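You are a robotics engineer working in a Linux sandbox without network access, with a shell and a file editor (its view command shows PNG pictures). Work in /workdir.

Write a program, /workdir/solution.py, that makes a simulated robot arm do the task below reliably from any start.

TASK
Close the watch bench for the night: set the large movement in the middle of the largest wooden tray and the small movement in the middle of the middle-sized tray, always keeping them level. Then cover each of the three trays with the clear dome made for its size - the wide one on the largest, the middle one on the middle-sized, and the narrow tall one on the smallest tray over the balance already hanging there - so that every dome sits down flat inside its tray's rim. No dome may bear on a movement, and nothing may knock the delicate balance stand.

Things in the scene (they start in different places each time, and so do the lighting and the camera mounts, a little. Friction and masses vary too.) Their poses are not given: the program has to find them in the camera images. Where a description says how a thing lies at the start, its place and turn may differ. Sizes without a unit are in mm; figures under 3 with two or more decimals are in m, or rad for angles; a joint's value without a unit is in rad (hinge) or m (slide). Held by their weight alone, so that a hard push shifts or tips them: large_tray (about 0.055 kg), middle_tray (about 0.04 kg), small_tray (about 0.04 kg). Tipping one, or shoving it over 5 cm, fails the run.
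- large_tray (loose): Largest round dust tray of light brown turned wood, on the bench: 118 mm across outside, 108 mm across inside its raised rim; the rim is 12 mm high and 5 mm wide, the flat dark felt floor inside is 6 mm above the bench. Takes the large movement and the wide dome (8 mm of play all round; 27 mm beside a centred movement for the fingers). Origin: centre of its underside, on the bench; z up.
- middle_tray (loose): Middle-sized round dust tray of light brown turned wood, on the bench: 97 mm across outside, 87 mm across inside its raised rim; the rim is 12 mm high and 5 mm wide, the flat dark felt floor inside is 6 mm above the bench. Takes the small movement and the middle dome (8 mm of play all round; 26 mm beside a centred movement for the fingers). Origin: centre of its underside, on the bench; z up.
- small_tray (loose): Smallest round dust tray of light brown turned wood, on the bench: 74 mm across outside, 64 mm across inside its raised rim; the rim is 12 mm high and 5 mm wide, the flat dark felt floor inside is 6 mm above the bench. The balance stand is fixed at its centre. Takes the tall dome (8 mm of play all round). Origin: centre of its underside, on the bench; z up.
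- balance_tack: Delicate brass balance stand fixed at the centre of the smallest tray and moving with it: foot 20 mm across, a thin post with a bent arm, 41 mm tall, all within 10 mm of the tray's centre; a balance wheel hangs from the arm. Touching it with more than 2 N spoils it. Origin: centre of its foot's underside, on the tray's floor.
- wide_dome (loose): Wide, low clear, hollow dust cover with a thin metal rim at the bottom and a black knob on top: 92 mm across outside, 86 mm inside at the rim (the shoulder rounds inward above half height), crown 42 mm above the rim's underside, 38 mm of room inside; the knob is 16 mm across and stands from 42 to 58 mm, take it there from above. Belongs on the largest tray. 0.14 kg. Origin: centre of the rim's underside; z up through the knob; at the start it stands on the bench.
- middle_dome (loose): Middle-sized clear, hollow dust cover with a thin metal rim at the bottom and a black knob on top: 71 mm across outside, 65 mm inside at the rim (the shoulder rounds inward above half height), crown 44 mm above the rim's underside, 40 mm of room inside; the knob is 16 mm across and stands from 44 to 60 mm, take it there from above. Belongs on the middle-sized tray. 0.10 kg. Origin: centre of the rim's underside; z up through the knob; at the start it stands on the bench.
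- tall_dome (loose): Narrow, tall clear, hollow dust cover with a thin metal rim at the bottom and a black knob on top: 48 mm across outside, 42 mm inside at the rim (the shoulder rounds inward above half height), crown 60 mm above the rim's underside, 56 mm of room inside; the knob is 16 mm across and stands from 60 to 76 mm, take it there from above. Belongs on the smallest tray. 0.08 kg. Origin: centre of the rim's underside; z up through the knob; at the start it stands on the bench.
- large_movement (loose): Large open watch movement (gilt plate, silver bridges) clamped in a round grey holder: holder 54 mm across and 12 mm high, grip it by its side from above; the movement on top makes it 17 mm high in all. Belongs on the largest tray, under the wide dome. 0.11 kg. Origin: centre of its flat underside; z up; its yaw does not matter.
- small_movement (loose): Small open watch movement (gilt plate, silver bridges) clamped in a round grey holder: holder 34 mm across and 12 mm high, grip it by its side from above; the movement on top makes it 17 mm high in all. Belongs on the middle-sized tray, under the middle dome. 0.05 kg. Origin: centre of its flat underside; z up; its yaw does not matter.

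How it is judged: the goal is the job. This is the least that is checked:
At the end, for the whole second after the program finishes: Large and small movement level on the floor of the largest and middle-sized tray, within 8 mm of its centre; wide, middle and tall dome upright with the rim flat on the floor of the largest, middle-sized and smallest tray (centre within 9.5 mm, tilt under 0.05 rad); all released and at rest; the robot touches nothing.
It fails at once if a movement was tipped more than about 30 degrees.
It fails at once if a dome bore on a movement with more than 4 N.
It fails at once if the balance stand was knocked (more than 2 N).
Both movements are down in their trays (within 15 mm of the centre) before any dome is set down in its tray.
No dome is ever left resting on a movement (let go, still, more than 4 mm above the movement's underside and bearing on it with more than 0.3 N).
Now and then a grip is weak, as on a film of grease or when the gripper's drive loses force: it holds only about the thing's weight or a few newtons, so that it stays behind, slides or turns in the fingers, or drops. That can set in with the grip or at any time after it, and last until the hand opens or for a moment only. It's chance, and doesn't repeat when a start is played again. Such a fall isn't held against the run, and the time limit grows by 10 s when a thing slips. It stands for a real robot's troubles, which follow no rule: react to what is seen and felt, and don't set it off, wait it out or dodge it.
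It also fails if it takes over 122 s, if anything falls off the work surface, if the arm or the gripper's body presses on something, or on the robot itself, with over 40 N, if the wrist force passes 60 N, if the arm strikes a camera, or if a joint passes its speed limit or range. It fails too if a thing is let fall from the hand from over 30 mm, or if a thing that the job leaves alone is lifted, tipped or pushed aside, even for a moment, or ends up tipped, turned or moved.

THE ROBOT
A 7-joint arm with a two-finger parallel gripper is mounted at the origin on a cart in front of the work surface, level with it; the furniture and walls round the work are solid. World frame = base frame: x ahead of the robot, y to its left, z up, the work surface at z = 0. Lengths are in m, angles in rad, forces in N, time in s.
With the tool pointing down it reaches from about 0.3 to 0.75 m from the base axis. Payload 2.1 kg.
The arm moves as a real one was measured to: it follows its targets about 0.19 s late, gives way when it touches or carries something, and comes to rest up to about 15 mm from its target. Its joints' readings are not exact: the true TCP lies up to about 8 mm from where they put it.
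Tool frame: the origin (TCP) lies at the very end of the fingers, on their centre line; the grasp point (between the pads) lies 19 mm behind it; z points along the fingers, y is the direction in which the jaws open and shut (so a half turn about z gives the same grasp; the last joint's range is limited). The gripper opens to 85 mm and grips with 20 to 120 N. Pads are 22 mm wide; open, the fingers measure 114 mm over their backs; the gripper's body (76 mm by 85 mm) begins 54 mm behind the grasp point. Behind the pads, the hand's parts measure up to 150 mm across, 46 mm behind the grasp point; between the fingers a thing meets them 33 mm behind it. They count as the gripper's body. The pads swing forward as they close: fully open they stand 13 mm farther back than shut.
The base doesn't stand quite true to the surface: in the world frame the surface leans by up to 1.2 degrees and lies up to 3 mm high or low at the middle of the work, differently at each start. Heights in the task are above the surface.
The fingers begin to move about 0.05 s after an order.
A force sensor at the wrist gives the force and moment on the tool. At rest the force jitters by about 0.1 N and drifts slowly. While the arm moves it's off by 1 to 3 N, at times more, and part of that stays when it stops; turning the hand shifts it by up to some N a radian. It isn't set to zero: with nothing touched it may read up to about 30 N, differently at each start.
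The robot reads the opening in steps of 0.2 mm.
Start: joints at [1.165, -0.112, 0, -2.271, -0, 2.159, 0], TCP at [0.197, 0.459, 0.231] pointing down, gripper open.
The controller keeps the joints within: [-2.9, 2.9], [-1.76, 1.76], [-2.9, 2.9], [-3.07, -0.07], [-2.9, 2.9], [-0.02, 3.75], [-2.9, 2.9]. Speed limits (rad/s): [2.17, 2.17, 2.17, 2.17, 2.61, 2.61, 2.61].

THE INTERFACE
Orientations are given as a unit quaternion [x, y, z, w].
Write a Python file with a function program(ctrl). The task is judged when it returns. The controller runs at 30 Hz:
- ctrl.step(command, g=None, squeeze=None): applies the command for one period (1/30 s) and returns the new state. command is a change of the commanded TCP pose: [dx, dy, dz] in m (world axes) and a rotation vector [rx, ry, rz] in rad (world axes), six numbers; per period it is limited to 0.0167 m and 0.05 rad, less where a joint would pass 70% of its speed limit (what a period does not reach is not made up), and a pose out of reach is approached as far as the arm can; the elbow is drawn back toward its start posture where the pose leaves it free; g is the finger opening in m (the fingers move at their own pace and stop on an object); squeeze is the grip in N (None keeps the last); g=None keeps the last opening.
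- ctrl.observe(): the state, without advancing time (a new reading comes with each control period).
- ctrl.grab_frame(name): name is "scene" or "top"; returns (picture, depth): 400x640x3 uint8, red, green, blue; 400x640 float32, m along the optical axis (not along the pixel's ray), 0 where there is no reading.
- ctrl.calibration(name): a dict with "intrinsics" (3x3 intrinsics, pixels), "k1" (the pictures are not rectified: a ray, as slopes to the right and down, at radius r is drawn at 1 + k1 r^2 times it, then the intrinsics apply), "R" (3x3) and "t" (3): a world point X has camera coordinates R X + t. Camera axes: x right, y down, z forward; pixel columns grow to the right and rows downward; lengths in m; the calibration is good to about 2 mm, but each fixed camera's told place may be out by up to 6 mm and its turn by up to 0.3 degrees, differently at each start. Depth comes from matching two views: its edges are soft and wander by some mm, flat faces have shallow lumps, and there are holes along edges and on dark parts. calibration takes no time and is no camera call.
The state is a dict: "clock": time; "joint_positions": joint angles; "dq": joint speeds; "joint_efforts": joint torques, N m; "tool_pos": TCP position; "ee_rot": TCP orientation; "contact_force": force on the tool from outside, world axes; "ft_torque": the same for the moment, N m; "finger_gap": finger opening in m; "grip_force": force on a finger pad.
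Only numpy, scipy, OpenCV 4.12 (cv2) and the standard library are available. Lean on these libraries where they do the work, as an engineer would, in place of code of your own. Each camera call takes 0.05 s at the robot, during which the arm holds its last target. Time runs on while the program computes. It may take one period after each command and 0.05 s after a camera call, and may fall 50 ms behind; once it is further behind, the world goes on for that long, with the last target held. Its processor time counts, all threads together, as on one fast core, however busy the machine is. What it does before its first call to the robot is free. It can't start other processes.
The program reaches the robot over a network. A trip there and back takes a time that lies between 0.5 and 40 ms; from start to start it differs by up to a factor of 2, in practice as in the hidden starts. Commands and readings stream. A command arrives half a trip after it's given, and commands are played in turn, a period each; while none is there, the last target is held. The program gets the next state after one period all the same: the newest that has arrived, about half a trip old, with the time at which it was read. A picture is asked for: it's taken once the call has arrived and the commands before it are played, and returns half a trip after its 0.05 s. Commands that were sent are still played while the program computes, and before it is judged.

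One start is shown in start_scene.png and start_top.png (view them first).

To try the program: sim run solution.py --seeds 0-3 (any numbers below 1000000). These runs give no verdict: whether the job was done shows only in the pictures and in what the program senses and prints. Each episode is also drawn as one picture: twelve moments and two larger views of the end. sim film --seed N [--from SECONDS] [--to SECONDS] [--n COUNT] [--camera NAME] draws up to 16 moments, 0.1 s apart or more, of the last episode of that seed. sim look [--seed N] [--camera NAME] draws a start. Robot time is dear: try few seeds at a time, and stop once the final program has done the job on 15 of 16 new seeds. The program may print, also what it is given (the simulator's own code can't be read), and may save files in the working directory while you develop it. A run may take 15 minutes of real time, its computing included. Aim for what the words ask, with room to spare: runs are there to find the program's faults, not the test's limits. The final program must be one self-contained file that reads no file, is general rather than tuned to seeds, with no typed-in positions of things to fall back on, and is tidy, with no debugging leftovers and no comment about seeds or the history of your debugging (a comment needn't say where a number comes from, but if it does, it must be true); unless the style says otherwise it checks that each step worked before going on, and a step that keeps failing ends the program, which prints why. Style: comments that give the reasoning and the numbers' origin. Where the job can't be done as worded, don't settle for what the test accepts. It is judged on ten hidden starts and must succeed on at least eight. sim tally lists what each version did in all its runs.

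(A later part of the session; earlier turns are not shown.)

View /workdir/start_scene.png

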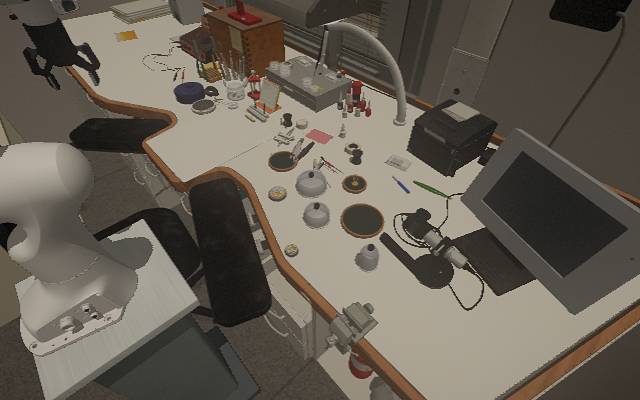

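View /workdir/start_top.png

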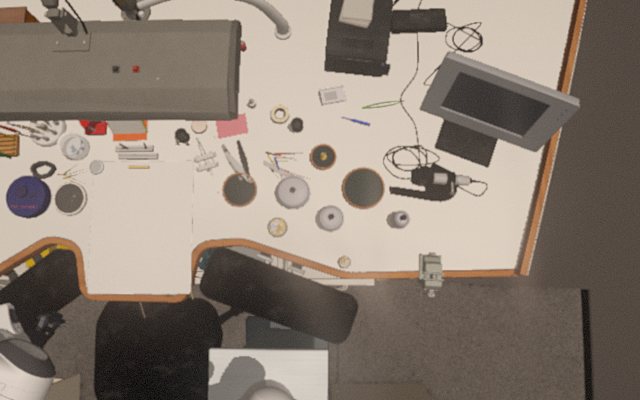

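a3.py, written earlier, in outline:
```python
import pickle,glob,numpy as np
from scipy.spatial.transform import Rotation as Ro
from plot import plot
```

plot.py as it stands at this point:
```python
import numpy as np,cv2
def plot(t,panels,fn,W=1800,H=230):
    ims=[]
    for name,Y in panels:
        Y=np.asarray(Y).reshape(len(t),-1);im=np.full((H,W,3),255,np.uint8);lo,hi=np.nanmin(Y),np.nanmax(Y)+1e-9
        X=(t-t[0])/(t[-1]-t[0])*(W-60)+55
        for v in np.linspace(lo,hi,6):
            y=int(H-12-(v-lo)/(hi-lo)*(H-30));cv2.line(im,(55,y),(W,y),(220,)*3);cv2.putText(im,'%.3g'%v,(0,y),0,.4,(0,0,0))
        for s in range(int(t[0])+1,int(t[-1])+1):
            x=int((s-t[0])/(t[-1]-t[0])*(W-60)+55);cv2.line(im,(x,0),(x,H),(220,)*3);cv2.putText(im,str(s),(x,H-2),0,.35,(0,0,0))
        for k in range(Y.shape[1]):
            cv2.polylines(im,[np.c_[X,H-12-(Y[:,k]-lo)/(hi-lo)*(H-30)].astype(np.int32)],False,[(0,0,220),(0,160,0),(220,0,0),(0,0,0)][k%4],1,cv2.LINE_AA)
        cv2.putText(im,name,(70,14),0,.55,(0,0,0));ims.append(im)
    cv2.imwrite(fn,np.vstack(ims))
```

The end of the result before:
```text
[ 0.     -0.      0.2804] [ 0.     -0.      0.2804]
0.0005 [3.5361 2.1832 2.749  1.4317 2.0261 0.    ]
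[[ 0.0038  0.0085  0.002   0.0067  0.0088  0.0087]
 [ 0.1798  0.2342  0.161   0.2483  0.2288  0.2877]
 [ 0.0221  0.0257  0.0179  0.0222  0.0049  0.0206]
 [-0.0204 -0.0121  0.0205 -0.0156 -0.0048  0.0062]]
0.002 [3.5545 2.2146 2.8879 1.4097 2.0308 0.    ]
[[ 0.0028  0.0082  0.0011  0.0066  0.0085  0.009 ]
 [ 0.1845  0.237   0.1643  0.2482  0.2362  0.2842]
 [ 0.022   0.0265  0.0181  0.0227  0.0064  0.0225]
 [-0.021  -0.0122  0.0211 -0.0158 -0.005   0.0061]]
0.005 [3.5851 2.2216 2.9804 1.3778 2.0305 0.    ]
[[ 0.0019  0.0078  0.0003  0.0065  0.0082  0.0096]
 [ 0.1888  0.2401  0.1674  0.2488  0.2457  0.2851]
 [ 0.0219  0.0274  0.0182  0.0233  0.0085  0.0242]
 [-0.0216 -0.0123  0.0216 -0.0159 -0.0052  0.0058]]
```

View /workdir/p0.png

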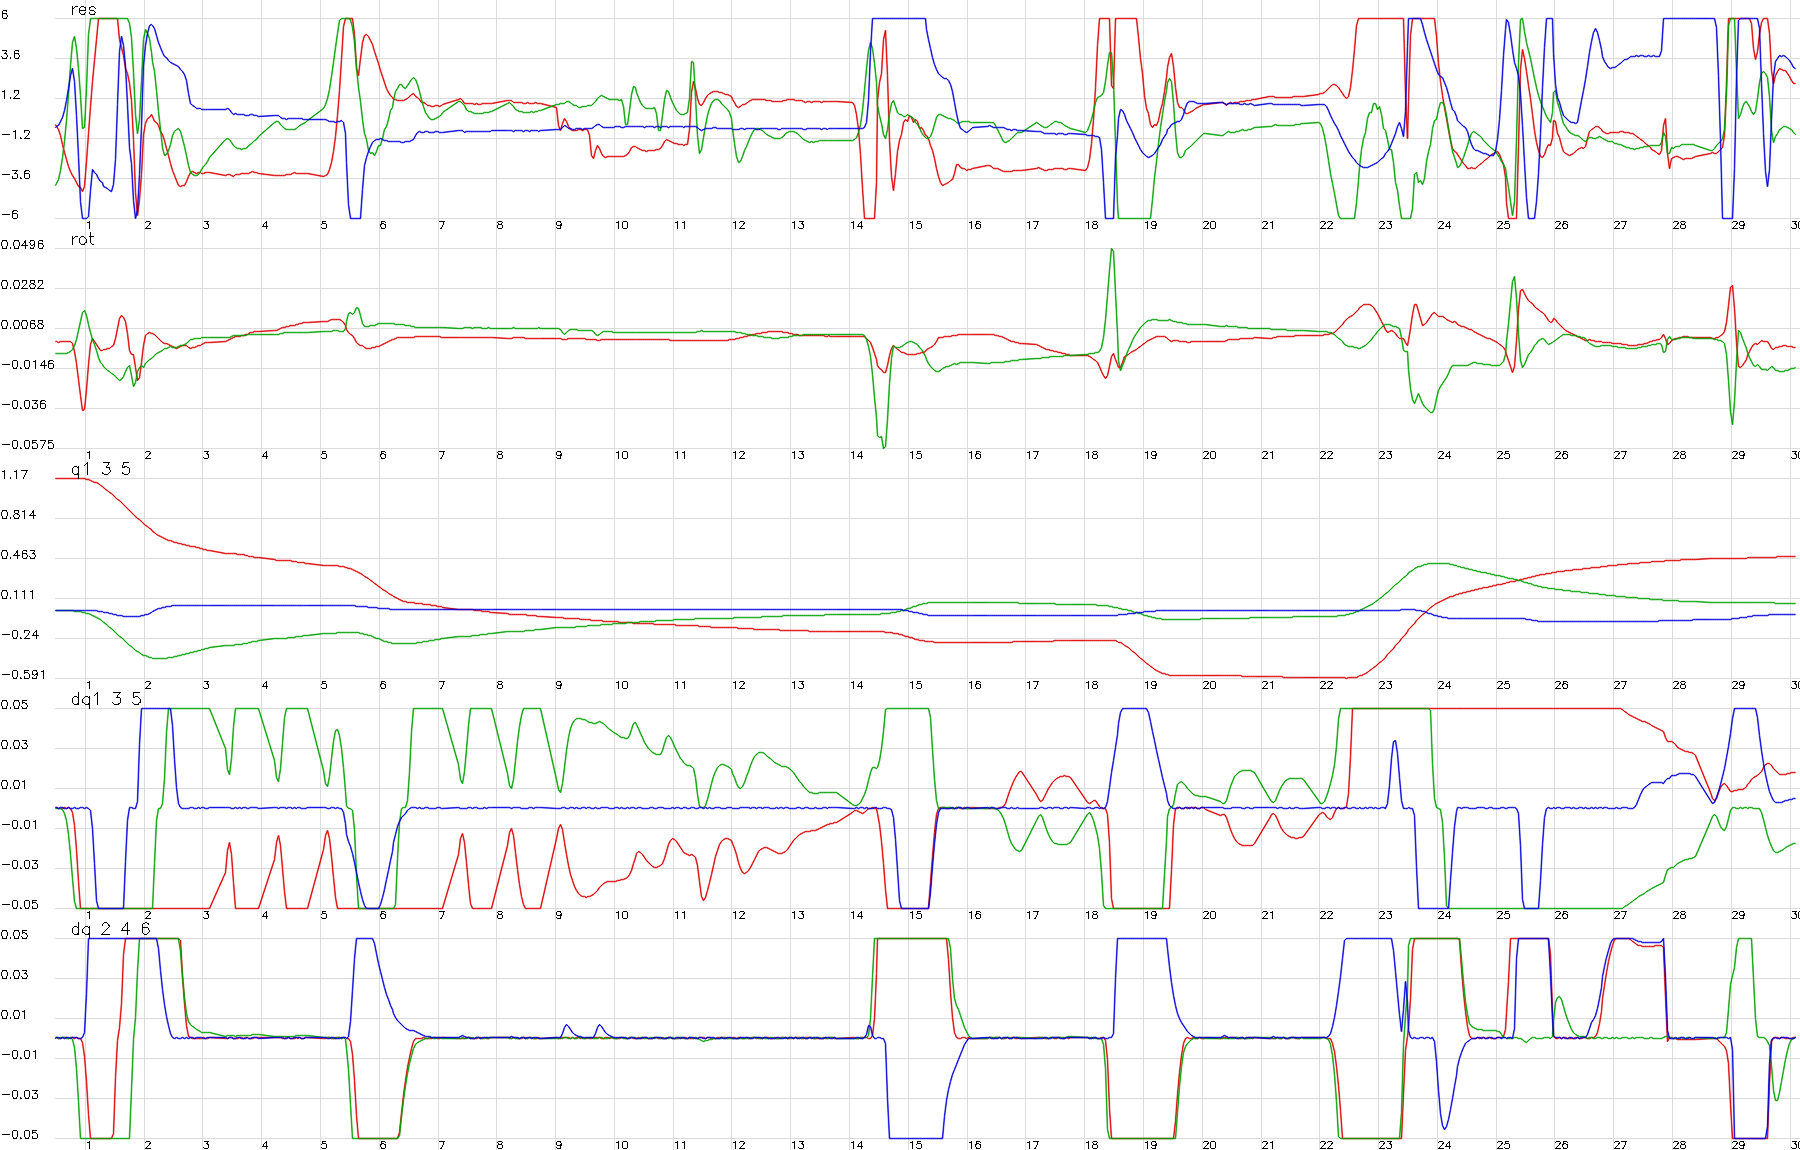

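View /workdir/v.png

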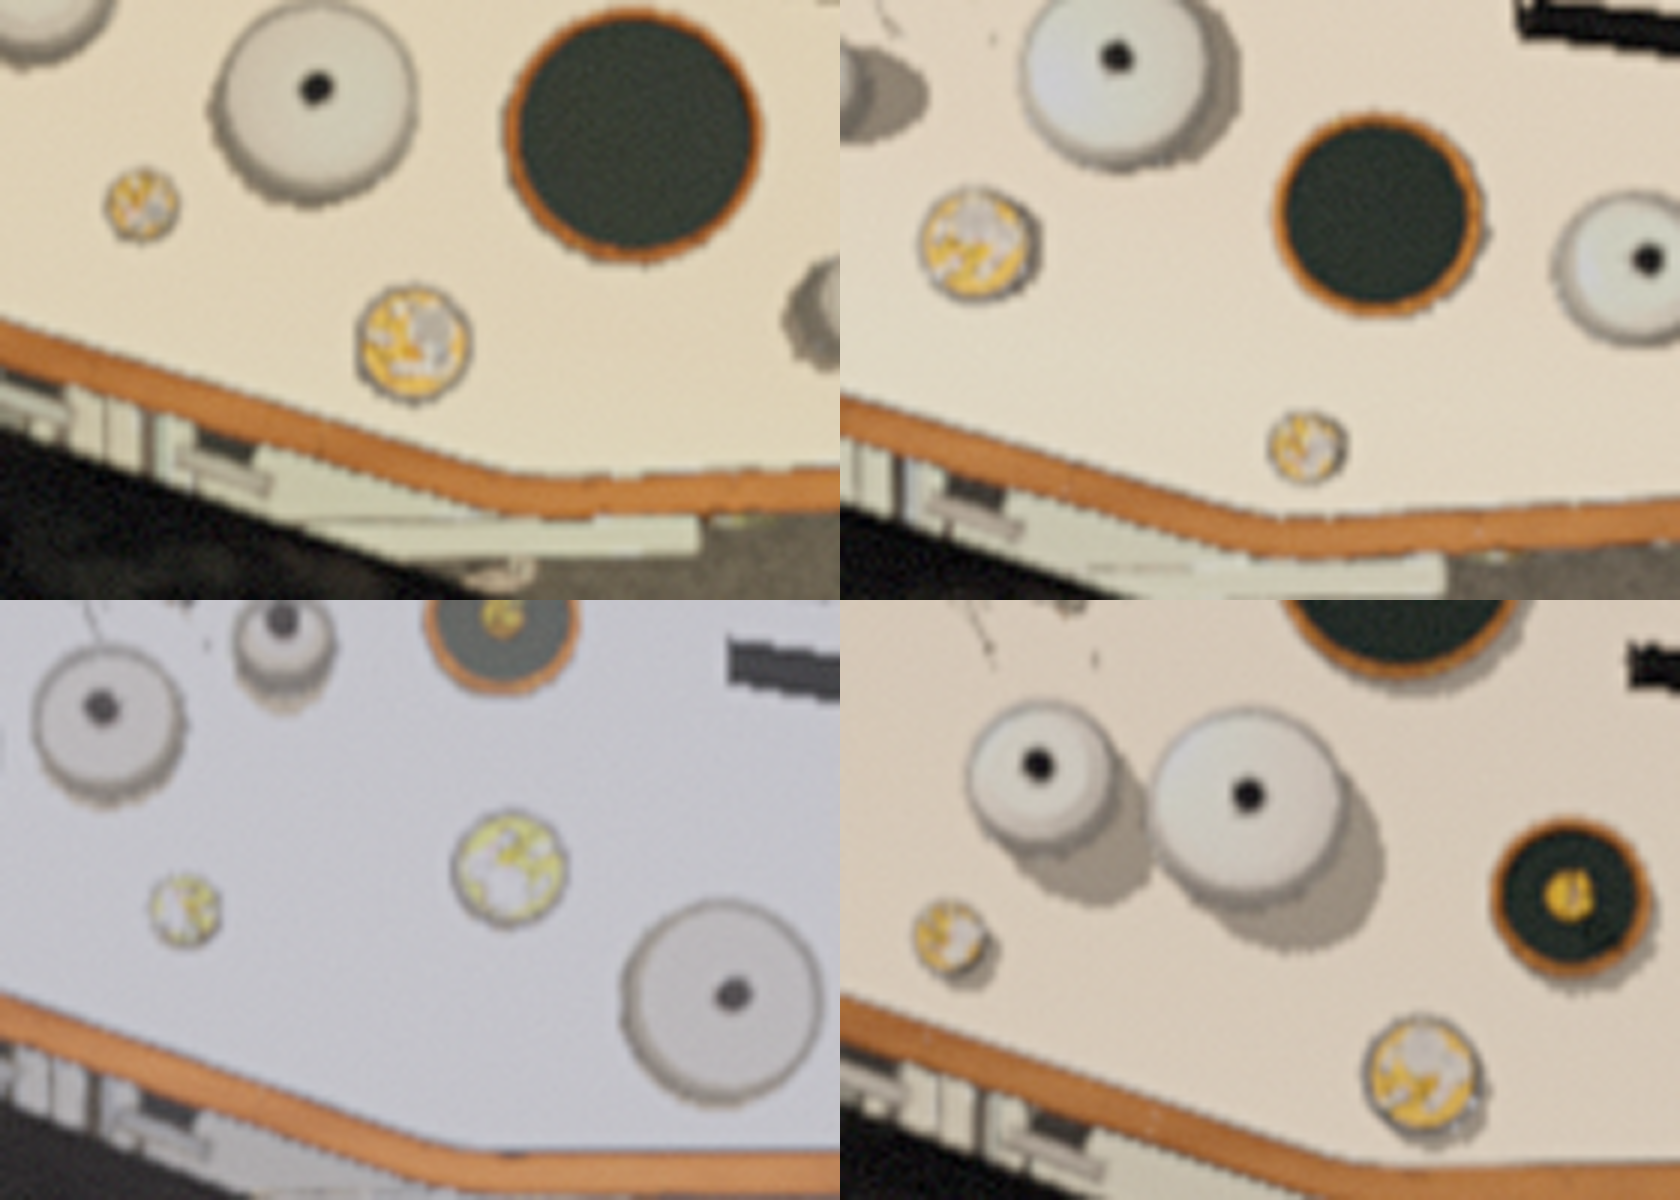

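```bash
cd /workdir; cat > a5.py <<'E'
import pickle,numpy as np
from a3 import *
from scipy.optimize import least_squares
L=pickle.load(open('data/e1_0.pkl','rb'))['log'];t=L[:,0];q=L[:,18:25]
def fk(q):
    R=np.eye(3);p=np.zeros(3)
    for (a,d,k),t in zip(DH,q):
        p=p+a*R[:,0];R=R@Ro.from_euler('XZ',[k*np.pi/2,t]).as_matrix();p=p+d*R[:,2]
    return p+.2804*R[:,2],R
qc=[];I=[0,1,3,4,5,6]
for i in range(len(L)):
    x=q[i].copy();Rt=Ro.from_rotvec(-L[i,7:10]).as_matrix()@fk(x)[1]
    x[2]=np.interp(t[i]+.2,t,q[:,2])
    for k in range(4):
        p,R=fk(x);x[I]+=np.linalg.solve(jac(x,p)[0][:,I],np.r_[L[i,1:4]-p,Ro.from_matrix(Rt@R.T).as_rotvec()])
    qc.append(x)
qc=np.array(qc);T=np.arange(t[0],27.5,.005);res=[]
def sim(w,j):
    dl,tau,m,d,o=w;c=np.interp(T-dl,t,qc[:,j])+o;x=q[0,j];v=0;X=[]
    for u in c:
        v=(m*v+.005*(u-x))/(m+.005*tau);f=.005*d/(m+.005*tau);v=np.sign(v)*max(abs(v)-f,0);x+=.005*v;X.append(x)
    return np.interp(t[t<27.4],T,X)-q[t<27.4,j]
for j in (0,1,3,4,5):
    r=least_squares(sim,[.04,.15,.004,.005,0],args=(j,),x_scale=[.01,.01,.001,.001,.001],bounds=([0,0,1e-5,0,-1],1),loss='soft_l1',f_scale=.001);print(j+1,r.x,r.fun.std());res.append(r.fun)
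E=np.clip(qc-q,-.025,.025)
plot(t,[('j%d'%(j+1),np.c_[E[:,j],np.r_[r,np.zeros(len(t)-len(r))]]) for j,r in zip((0,1,3,4,5),res)],'p0.png')
E
python3 a5.py
```

View /workdir/p0.png

```text
1 [ 0.0905  0.1033  0.0096  0.0041 -0.0006] 0.002086604282201103
2 [0.1122 0.1746 0.0093 0.0179 0.01  ] 0.003899881238636413
4 [0.1102 0.1646 0.0044 0.0202 0.0111] 0.0055642272971836125
5 [ 0.0477  0.2267  0.      0.0192 -0.0025] 0.004627088535864198
6 [0.1248 0.1068 0.     0.0254 0.0035] 0.004030672652954789
```

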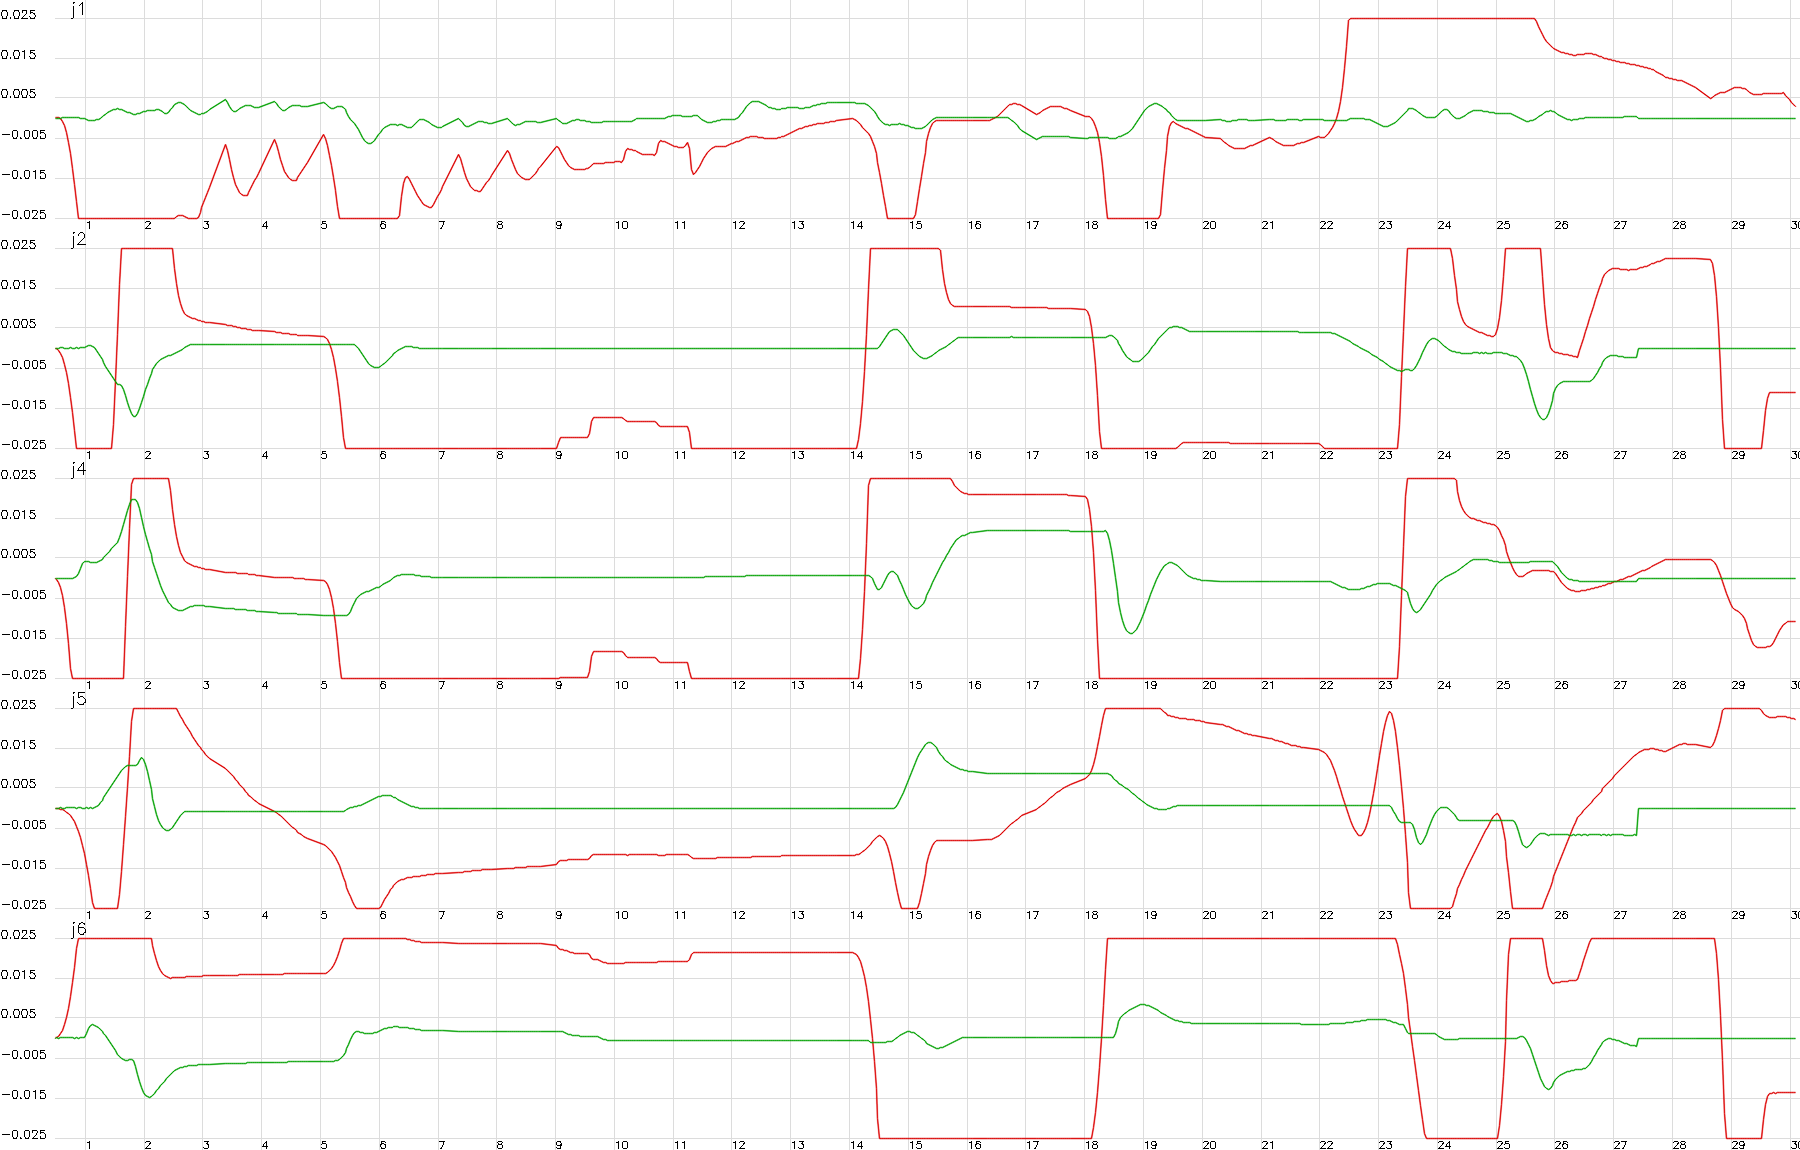

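```bash
cd /workdir; cat > a6.py <<'E'
exec(open('a5.py').read().split('qc=np.array(qc)')[0]);qc=np.array(qc)
dq=np.gradient(q,t,axis=0)
Kq=np.diag([40,30,50,25,35,25,10.]);Dq=np.diag([4,6,5,5,3,2,1.])
for kx,name in ((400,'p0.png'),(750,'p1.png')):
  tau=[]
  for i in range(len(t)):
    p,R=fk(q[i]);J=jac(q[i],p-(.2804-.107)*R[:,2])[0]
    c=np.array([np.interp(t[i]-.05,t,qc[:,j]) for j in range(7)])
    tau.append((Kq+J.T@np.diag([kx]*3+[15]*3)@J)@(c-q[i])-(Dq+J.T@np.diag([37]*3+[2]*3)@J)@dq[i])
  tau=np.array(tau)
  plot(t,[('j%d'%(j+1),np.c_[np.clip(tau[:,j],-m,m),np.clip(dq[:,j]*100,-1,1)*m/2]) for j,m in zip((0,1,3,4,5),(3,3,3,1.5,1.5))],name)
E
python3 a6.py
```

View /workdir/p0.png

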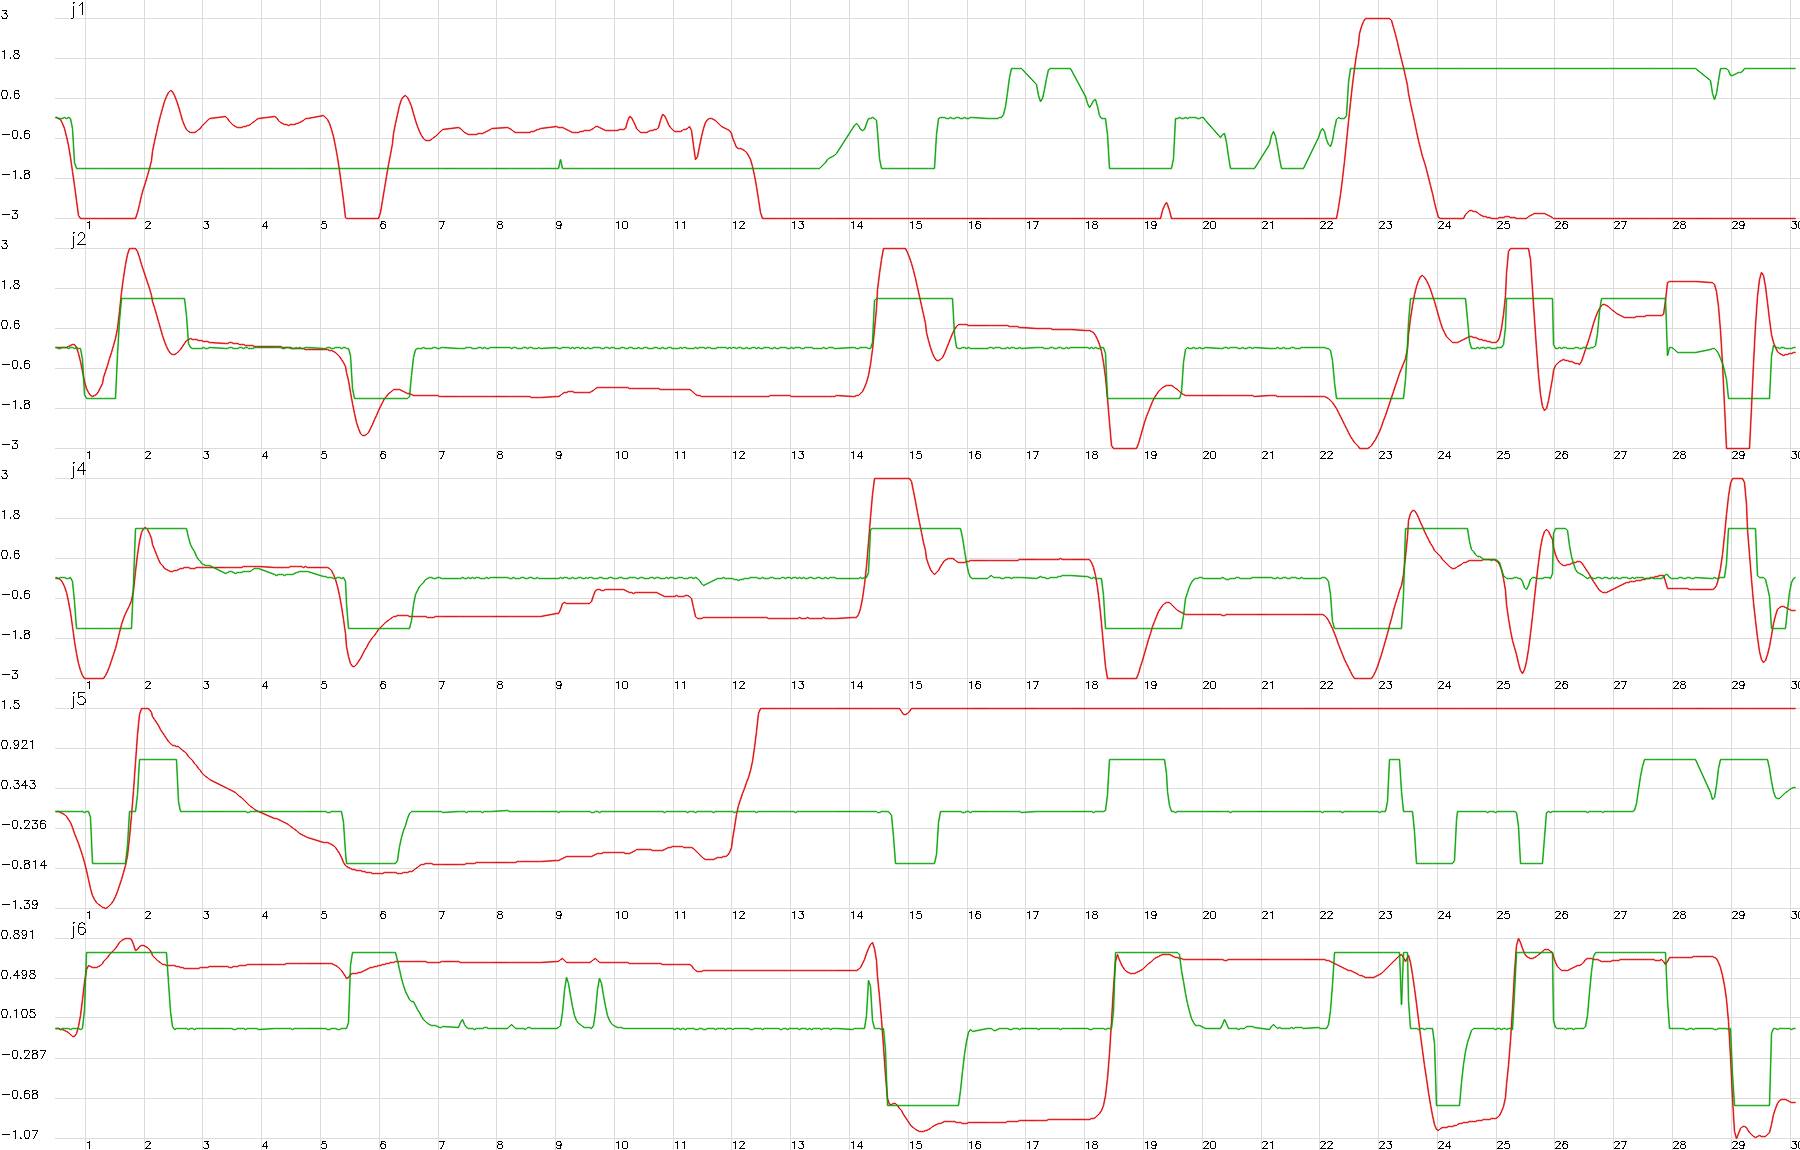

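```bash
cd /workdir; cat > surro.py <<'E'
import numpy as np,pickle
from scipy.spatial.transform import Rotation as Ro
DH=[(0,.333,0),(0,0,-1),(0,.316,1),(.0825,0,1),(-.0825,.384,-1),(0,0,1),(.088,0,1)]
def chain(q):
    R=np.eye(3);p=np.zeros(3);Z=[];O=[]
    for (a,d,k),t in zip(DH,q):
        c,s=np.cos(t),np.sin(t);ca=1-abs(k)
        p=p+a*R[:,0];R=R@np.array([[c,-s,0],[ca*s,ca*c,-k],[k*s,k*c,ca]]);p=p+d*R[:,2];Z.append(R[:,2]);O.append(p)
    return np.array(Z),np.array(O),R
def J_(Z,O,p):return np.vstack([np.cross(Z,p-O).T,Z.T])
Q0=np.array([1.165,-.112,0,-2.271,0,2.159,0])
class Fake:
    def __init__(s,fr=1.,kx=400,delay=9):
        s.q=Q0.copy();s.qc=Q0.copy();s.v=np.zeros(7);s.t=0;s.buf=[Q0.copy()]*delay;s.fr=fr*np.array([.35,.95,.45,.8,.85,.78,.3]);s.off=np.array([0,.4,0,.33,-.05,.1,0]);s.kx=kx;s.load=0;s.floor=-1;s.f=0
    def pose(s,q):
        Z,O,R=chain(q);p=O[-1]+.2804*R[:,2];return p,R,J_(Z,O,p)
    def observe(s):
        p,R,_=s.pose(s.q);return dict(clock=s.t,tool_pos=p,ee_rot=Ro.from_matrix(R).as_quat(),joint_positions=s.q.copy(),dq=s.v.copy(),contact_force=np.array([0,0,s.f]),finger_gap=.085,grip_force=0)
    def step(s,c,g=None,squeeze=None):
        c=np.array(c,float);c[:3]*=min(1,.0167/(np.linalg.norm(c[:3])+1e-12));c[3:]*=min(1,.05/(np.linalg.norm(c[3:])+1e-12))
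        p,R,J=s.pose(s.qc);pt=p+c[:3];Rt=Ro.from_rotvec(c[3:]).as_matrix()@R
        s.qc=s.qc+.01*(np.eye(7)-np.linalg.pinv(J)@J)@(Q0-s.qc)
        for i in range(2):
            p,R,J=s.pose(s.qc);s.qc=s.qc+np.linalg.pinv(J)@np.r_[pt-p,Ro.from_matrix(Rt@R.T).as_rotvec()]
        return s.idle()
    def idle(s):
        Z,O,R=chain(s.q);J=J_(Z,O,O[-1]+.107*R[:,2]);tp=O[-1]+.2804*R[:,2];Jt=J_(Z,O,tp);q0=s.q.copy()
        M=np.diag([.15,.15,.1,.1,.08,.08,.06])
        for m,p,n in((3.2,O[2],3),(3.6,O[3]*.85+O[4]*.15,4),(1.2,O[3]*.3+O[4]*.7,5),(1.7,O[5]*.4+O[6]*.6,6),(1.8,O[6]+.13*R[:,2],7)):
            j=J_(Z,O,p)[:3].copy();j[:,n:]=0;M=M+m*j.T@j
        K=np.diag([40,30,50,25,35,25,10.])+J.T@np.diag([s.kx]*3+[15]*3)@J;D=np.diag([4,6,5,5,3,2,1.])+J.T@np.diag([37]*3+[2]*3)@J;h=1/180
        for k in range(6):
            s.buf.append(s.qc);c=s.buf.pop(0)
            s.f=max(0,(s.floor-(tp+Jt[:3]@(s.q-q0))[2])*2e4)
            A=M+h*D+(h*40*np.outer(Jt[2],Jt[2]) if s.f else 0);b=M@s.v+h*(K@(c-s.q)+s.off+Jt[2]*(s.f-s.load));v=s.v
            for it in range(4):
                for i in range(7):
                    r=b[i]-A[i]@v+A[i,i]*v[i];v[i]=np.sign(r)*max(abs(r)-h*s.fr[i],0)/A[i,i]
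            s.q=s.q+h*v
        s.t+=1/30;return s.observe()
if __name__=='__main__':
    from plot import plot
    L=pickle.load(open('data/e1_0.pkl','rb'))['log'];f=Fake();o=f.observe();p=o['tool_pos'];R=Ro.from_quat(o['ee_rot']);E=[]
    for i,l in enumerate(L):
        Rn=Ro.from_rotvec(-l[7:10])*Ro.from_matrix(chain(l[18:25])[2])
        if i and l[0]-L[i-1,0]>.1:
            for k in range(int((l[0]-L[i-1,0])*30)-1):f.idle()
        o=f.step(np.r_[l[1:4]-p,(Rn*R.inv()).as_rotvec()]);p=l[1:4];R=Rn;E.append(np.r_[o['tool_pos']-p,o['joint_positions'][0]])
    E=np.array(E)
    plot(L[:,0],[(n,np.clip(np.c_[L[:,4+k]-L[:,1+k],E[:,k]]*1000,-25,25)) for k,n in enumerate('xyz')]+[('q1',np.c_[L[:,18],E[:,3]])],'p0.png')
E
time python3 surro.py
```

View /workdir/p0.png

```text

real	0m4.949s
user	0m5.158s
sys	0m0.345s
```

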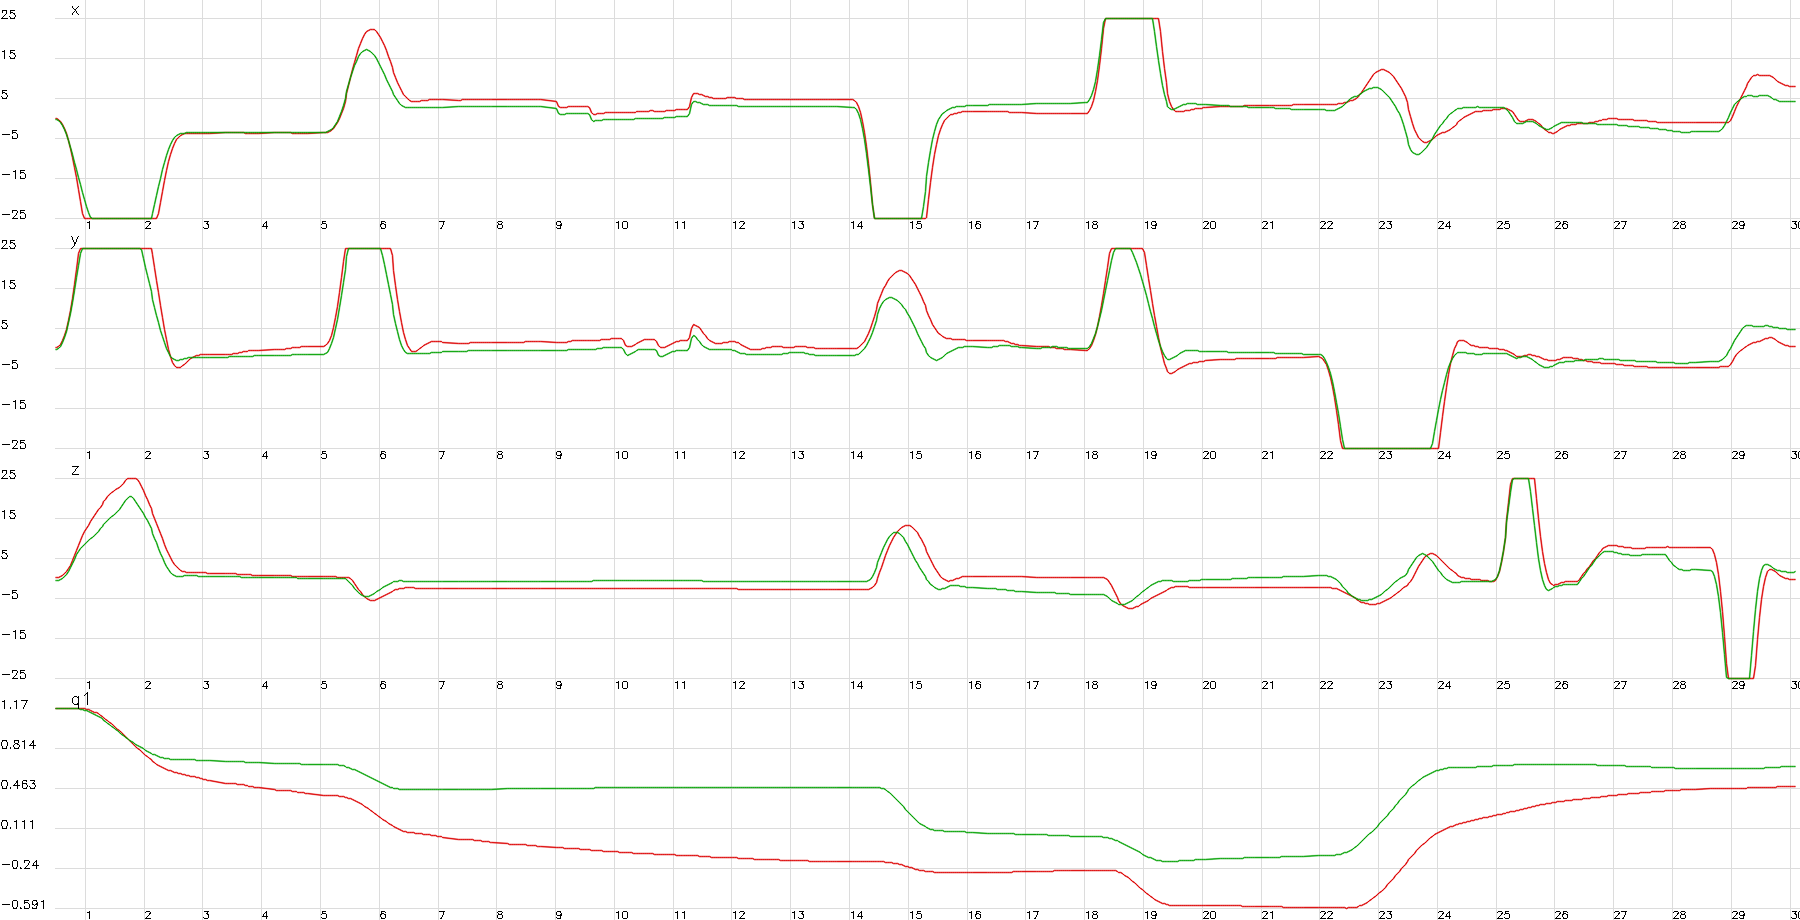

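```bash
cd /workdir; sed -i 's/@(Q0-s.qc)/@(-2.5*s.qc*np.eye(7)[2])/; s/;h=1\/180/;h=1\/180;D=D*1.4/' surro.py
cat > t_arm.py <<'E'
import numpy as np,sys
from collections import deque
from scipy.spatial.transform import Rotation
from surro import Fake
from plot import plot
DT=1/30
def down(y):return Rotation.from_euler('xz',[np.pi,y])
class Arm:
    def __init__(s,c,KP,KI,FF,KR):
        s.c=c;s.KP,s.KI,s.FF,s.KR=KP,KI,FF,KR;s.read(c.observe());s.ref=np.r_[s.pos,1.165];s.sp,s.sr=s.pos.copy(),s.rot;s.b=np.zeros(6);s.h=deque([np.r_[0,s.ref]],maxlen=12);s.log=[];s.dirn=0;s.sg=0
    def read(s,o):s.o=o;s.pos=o['tool_pos'];s.rot=Rotation.from_quat(o['ee_rot'])
    def tick(s):
        now=s.o['clock'];s.h.append(np.r_[now,s.ref]);H=np.array(s.h)
        due=np.array([np.interp(now-.22,H[:,0],c) for c in H.T[1:]])
        e=np.r_[due[:3]-s.pos,(down(due[3])*s.rot.inv()).as_rotvec()]
        v=np.ptp(H[:,1:],axis=0)/.4;vh=np.hypot(*v[:2])
        w=1/(1+np.array([vh/.05,vh/.05,(vh/3+v[2])/.04,vh/.2,vh/.2,v[3]/.1])**2)*[1,1,1,s.KR,s.KR,.5]
        s.b+=s.KI*DT*w*e;u=s.b+s.KP*w*e
        s.sg+=np.clip(s.dirn-s.sg,-.4,.4)
        r=np.r_[s.ref[:2]/np.hypot(*s.ref[:2]),0];tn=np.cross([0,0,1],r)
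        u=u+s.FF*s.sg*np.r_[-.004*r+[0,0,.002],.012*tn]
        p=s.ref[:3]+u[:3];R=Rotation.from_rotvec(u[3:])*down(s.ref[3])
        s.read(s.c.step(np.r_[p-s.sp,(R*s.sr.inv()).as_rotvec()]));s.sp,s.sr=p,R
        s.log.append(np.r_[now,s.ref[:3],e,np.hypot(*v[:2]),v[2]])
    def move(s,g,T):
        a=s.ref.copy();n=int(T*30);g=np.array(g);s.dirn=np.sign(g[2]-a[2]) if np.allclose(a[:2],g[:2]) else 0
        for i in range(1,n+1):s.ref=a+(g-a)*(.5-.5*np.cos(np.pi*i/n));s.tick()
    def wait(s,T):
        for i in range(int(T*30)):s.tick()
def run(par,**k):
    a=Arm(Fake(**k),*par);dn=[];up=[];st=[]
    for p in[(.45,-.1),(.68,-.15),(.44,-.33),(.55,.1)]:
        a.move([*p,.08,.9],2.);a.wait(.6);st.append(np.hypot(*a.log[-1][4:6]));i=len(a.log);a.move([*p,.02,.9],1.1);a.move([*p,.005,.9],1.);dn+=a.log[i+15:];a.wait(.6);i=len(a.log);a.move([*p,.08,.9],1.);up+=a.log[i:]
    f=lambda x:np.hypot(*np.array(x)[:,4:6].T)*1000
    print(par,k,'settle',np.round(np.array(st)*1000,1),'down max %.1f rms %.1f up max %.1f rms %.1f'%(f(dn).max(),f(dn).mean(),f(up).max(),f(up).mean()),'tilt %.3f'%np.abs(np.array(dn)[:,7:9]).max(),flush=True);return np.array(a.log)
if __name__=='__main__':
    from multiprocessing import Pool
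    P=[(0,0,0,1),(.5,2.5,0,1),(.5,2.5,1,1),(1,4,0,1),(1,4,1,1),(.7,4,1,1),(1.5,5,1,1),(1,4,1,.5),(1,4,.6,1),(1,4,1,1.5),(1,6,1,1),(.7,3,.7,1)]
    R=Pool(4).map(run,P)
    L=R[4];plot(L[:,0],[('ref',L[:,1:4]),('e',np.clip(L[:,4:7]*1000,-8,8)),('r',np.clip(L[:,7:10],-.04,.04))],'p0.png',H=300)
E
OMP_NUM_THREADS=1 python3 t_arm.py
```

View /workdir/p0.png

```text
(1, 4, 0, 1) {} settle [1.6 2.7 2.4 0.7] down max 3.1 rms 1.0 up max 6.0 rms 3.2 tilt 0.013
(0, 0, 0, 1) {} settle [4.7 2.  4.1 1.3] down max 6.7 rms 4.3 up max 7.1 rms 4.3 tilt 0.015
(0.5, 2.5, 0, 1) {} settle [1.  1.8 3.  0.7] down max 4.2 rms 1.4 up max 7.1 rms 4.0 tilt 0.016
(0.5, 2.5, 1, 1) {} settle [1.  2.2 2.2 0.2] down max 3.7 rms 1.0 up max 3.6 rms 1.7 tilt 0.009
(1, 4, 1, 1) {} settle [1.6 2.9 1.6 0.9] down max 2.1 rms 0.7 up max 3.2 rms 1.4 tilt 0.008
(0.7, 4, 1, 1) {} settle [1.9 3.2 1.8 1.2] down max 2.6 rms 0.8 up max 3.5 rms 1.5 tilt 0.008
(1, 4, 1, 0.5) {} settle [1.6 2.9 1.5 0.7] down max 2.4 rms 0.7 up max 3.2 rms 1.6 tilt 0.009
(1.5, 5, 1, 1) {} settle [2.8 3.  1.6 1.3] down max 2.0 rms 0.7 up max 2.9 rms 1.3 tilt 0.006
(1, 4, 0.6, 1) {} settle [1.6 2.8 2.  0.8] down max 2.2 rms 0.8 up max 3.9 rms 2.1 tilt 0.010
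(1, 6, 1, 1) {} settle [3.  3.7 2.2 2.3] down max 2.7 rms 0.9 up max 3.1 rms 1.4 tilt 0.007
(0.7, 3, 0.7, 1) {} settle [1.2 2.3 2.1 0.3] down max 3.0 rms 0.9 up max 4.0 rms 2.1 tilt 0.010
(1, 4, 1, 1.5) {} settle [1.5 2.8 1.7 0.9] down max 2.0 rms 0.8 up max 3.3 rms 1.5 tilt 0.007
```

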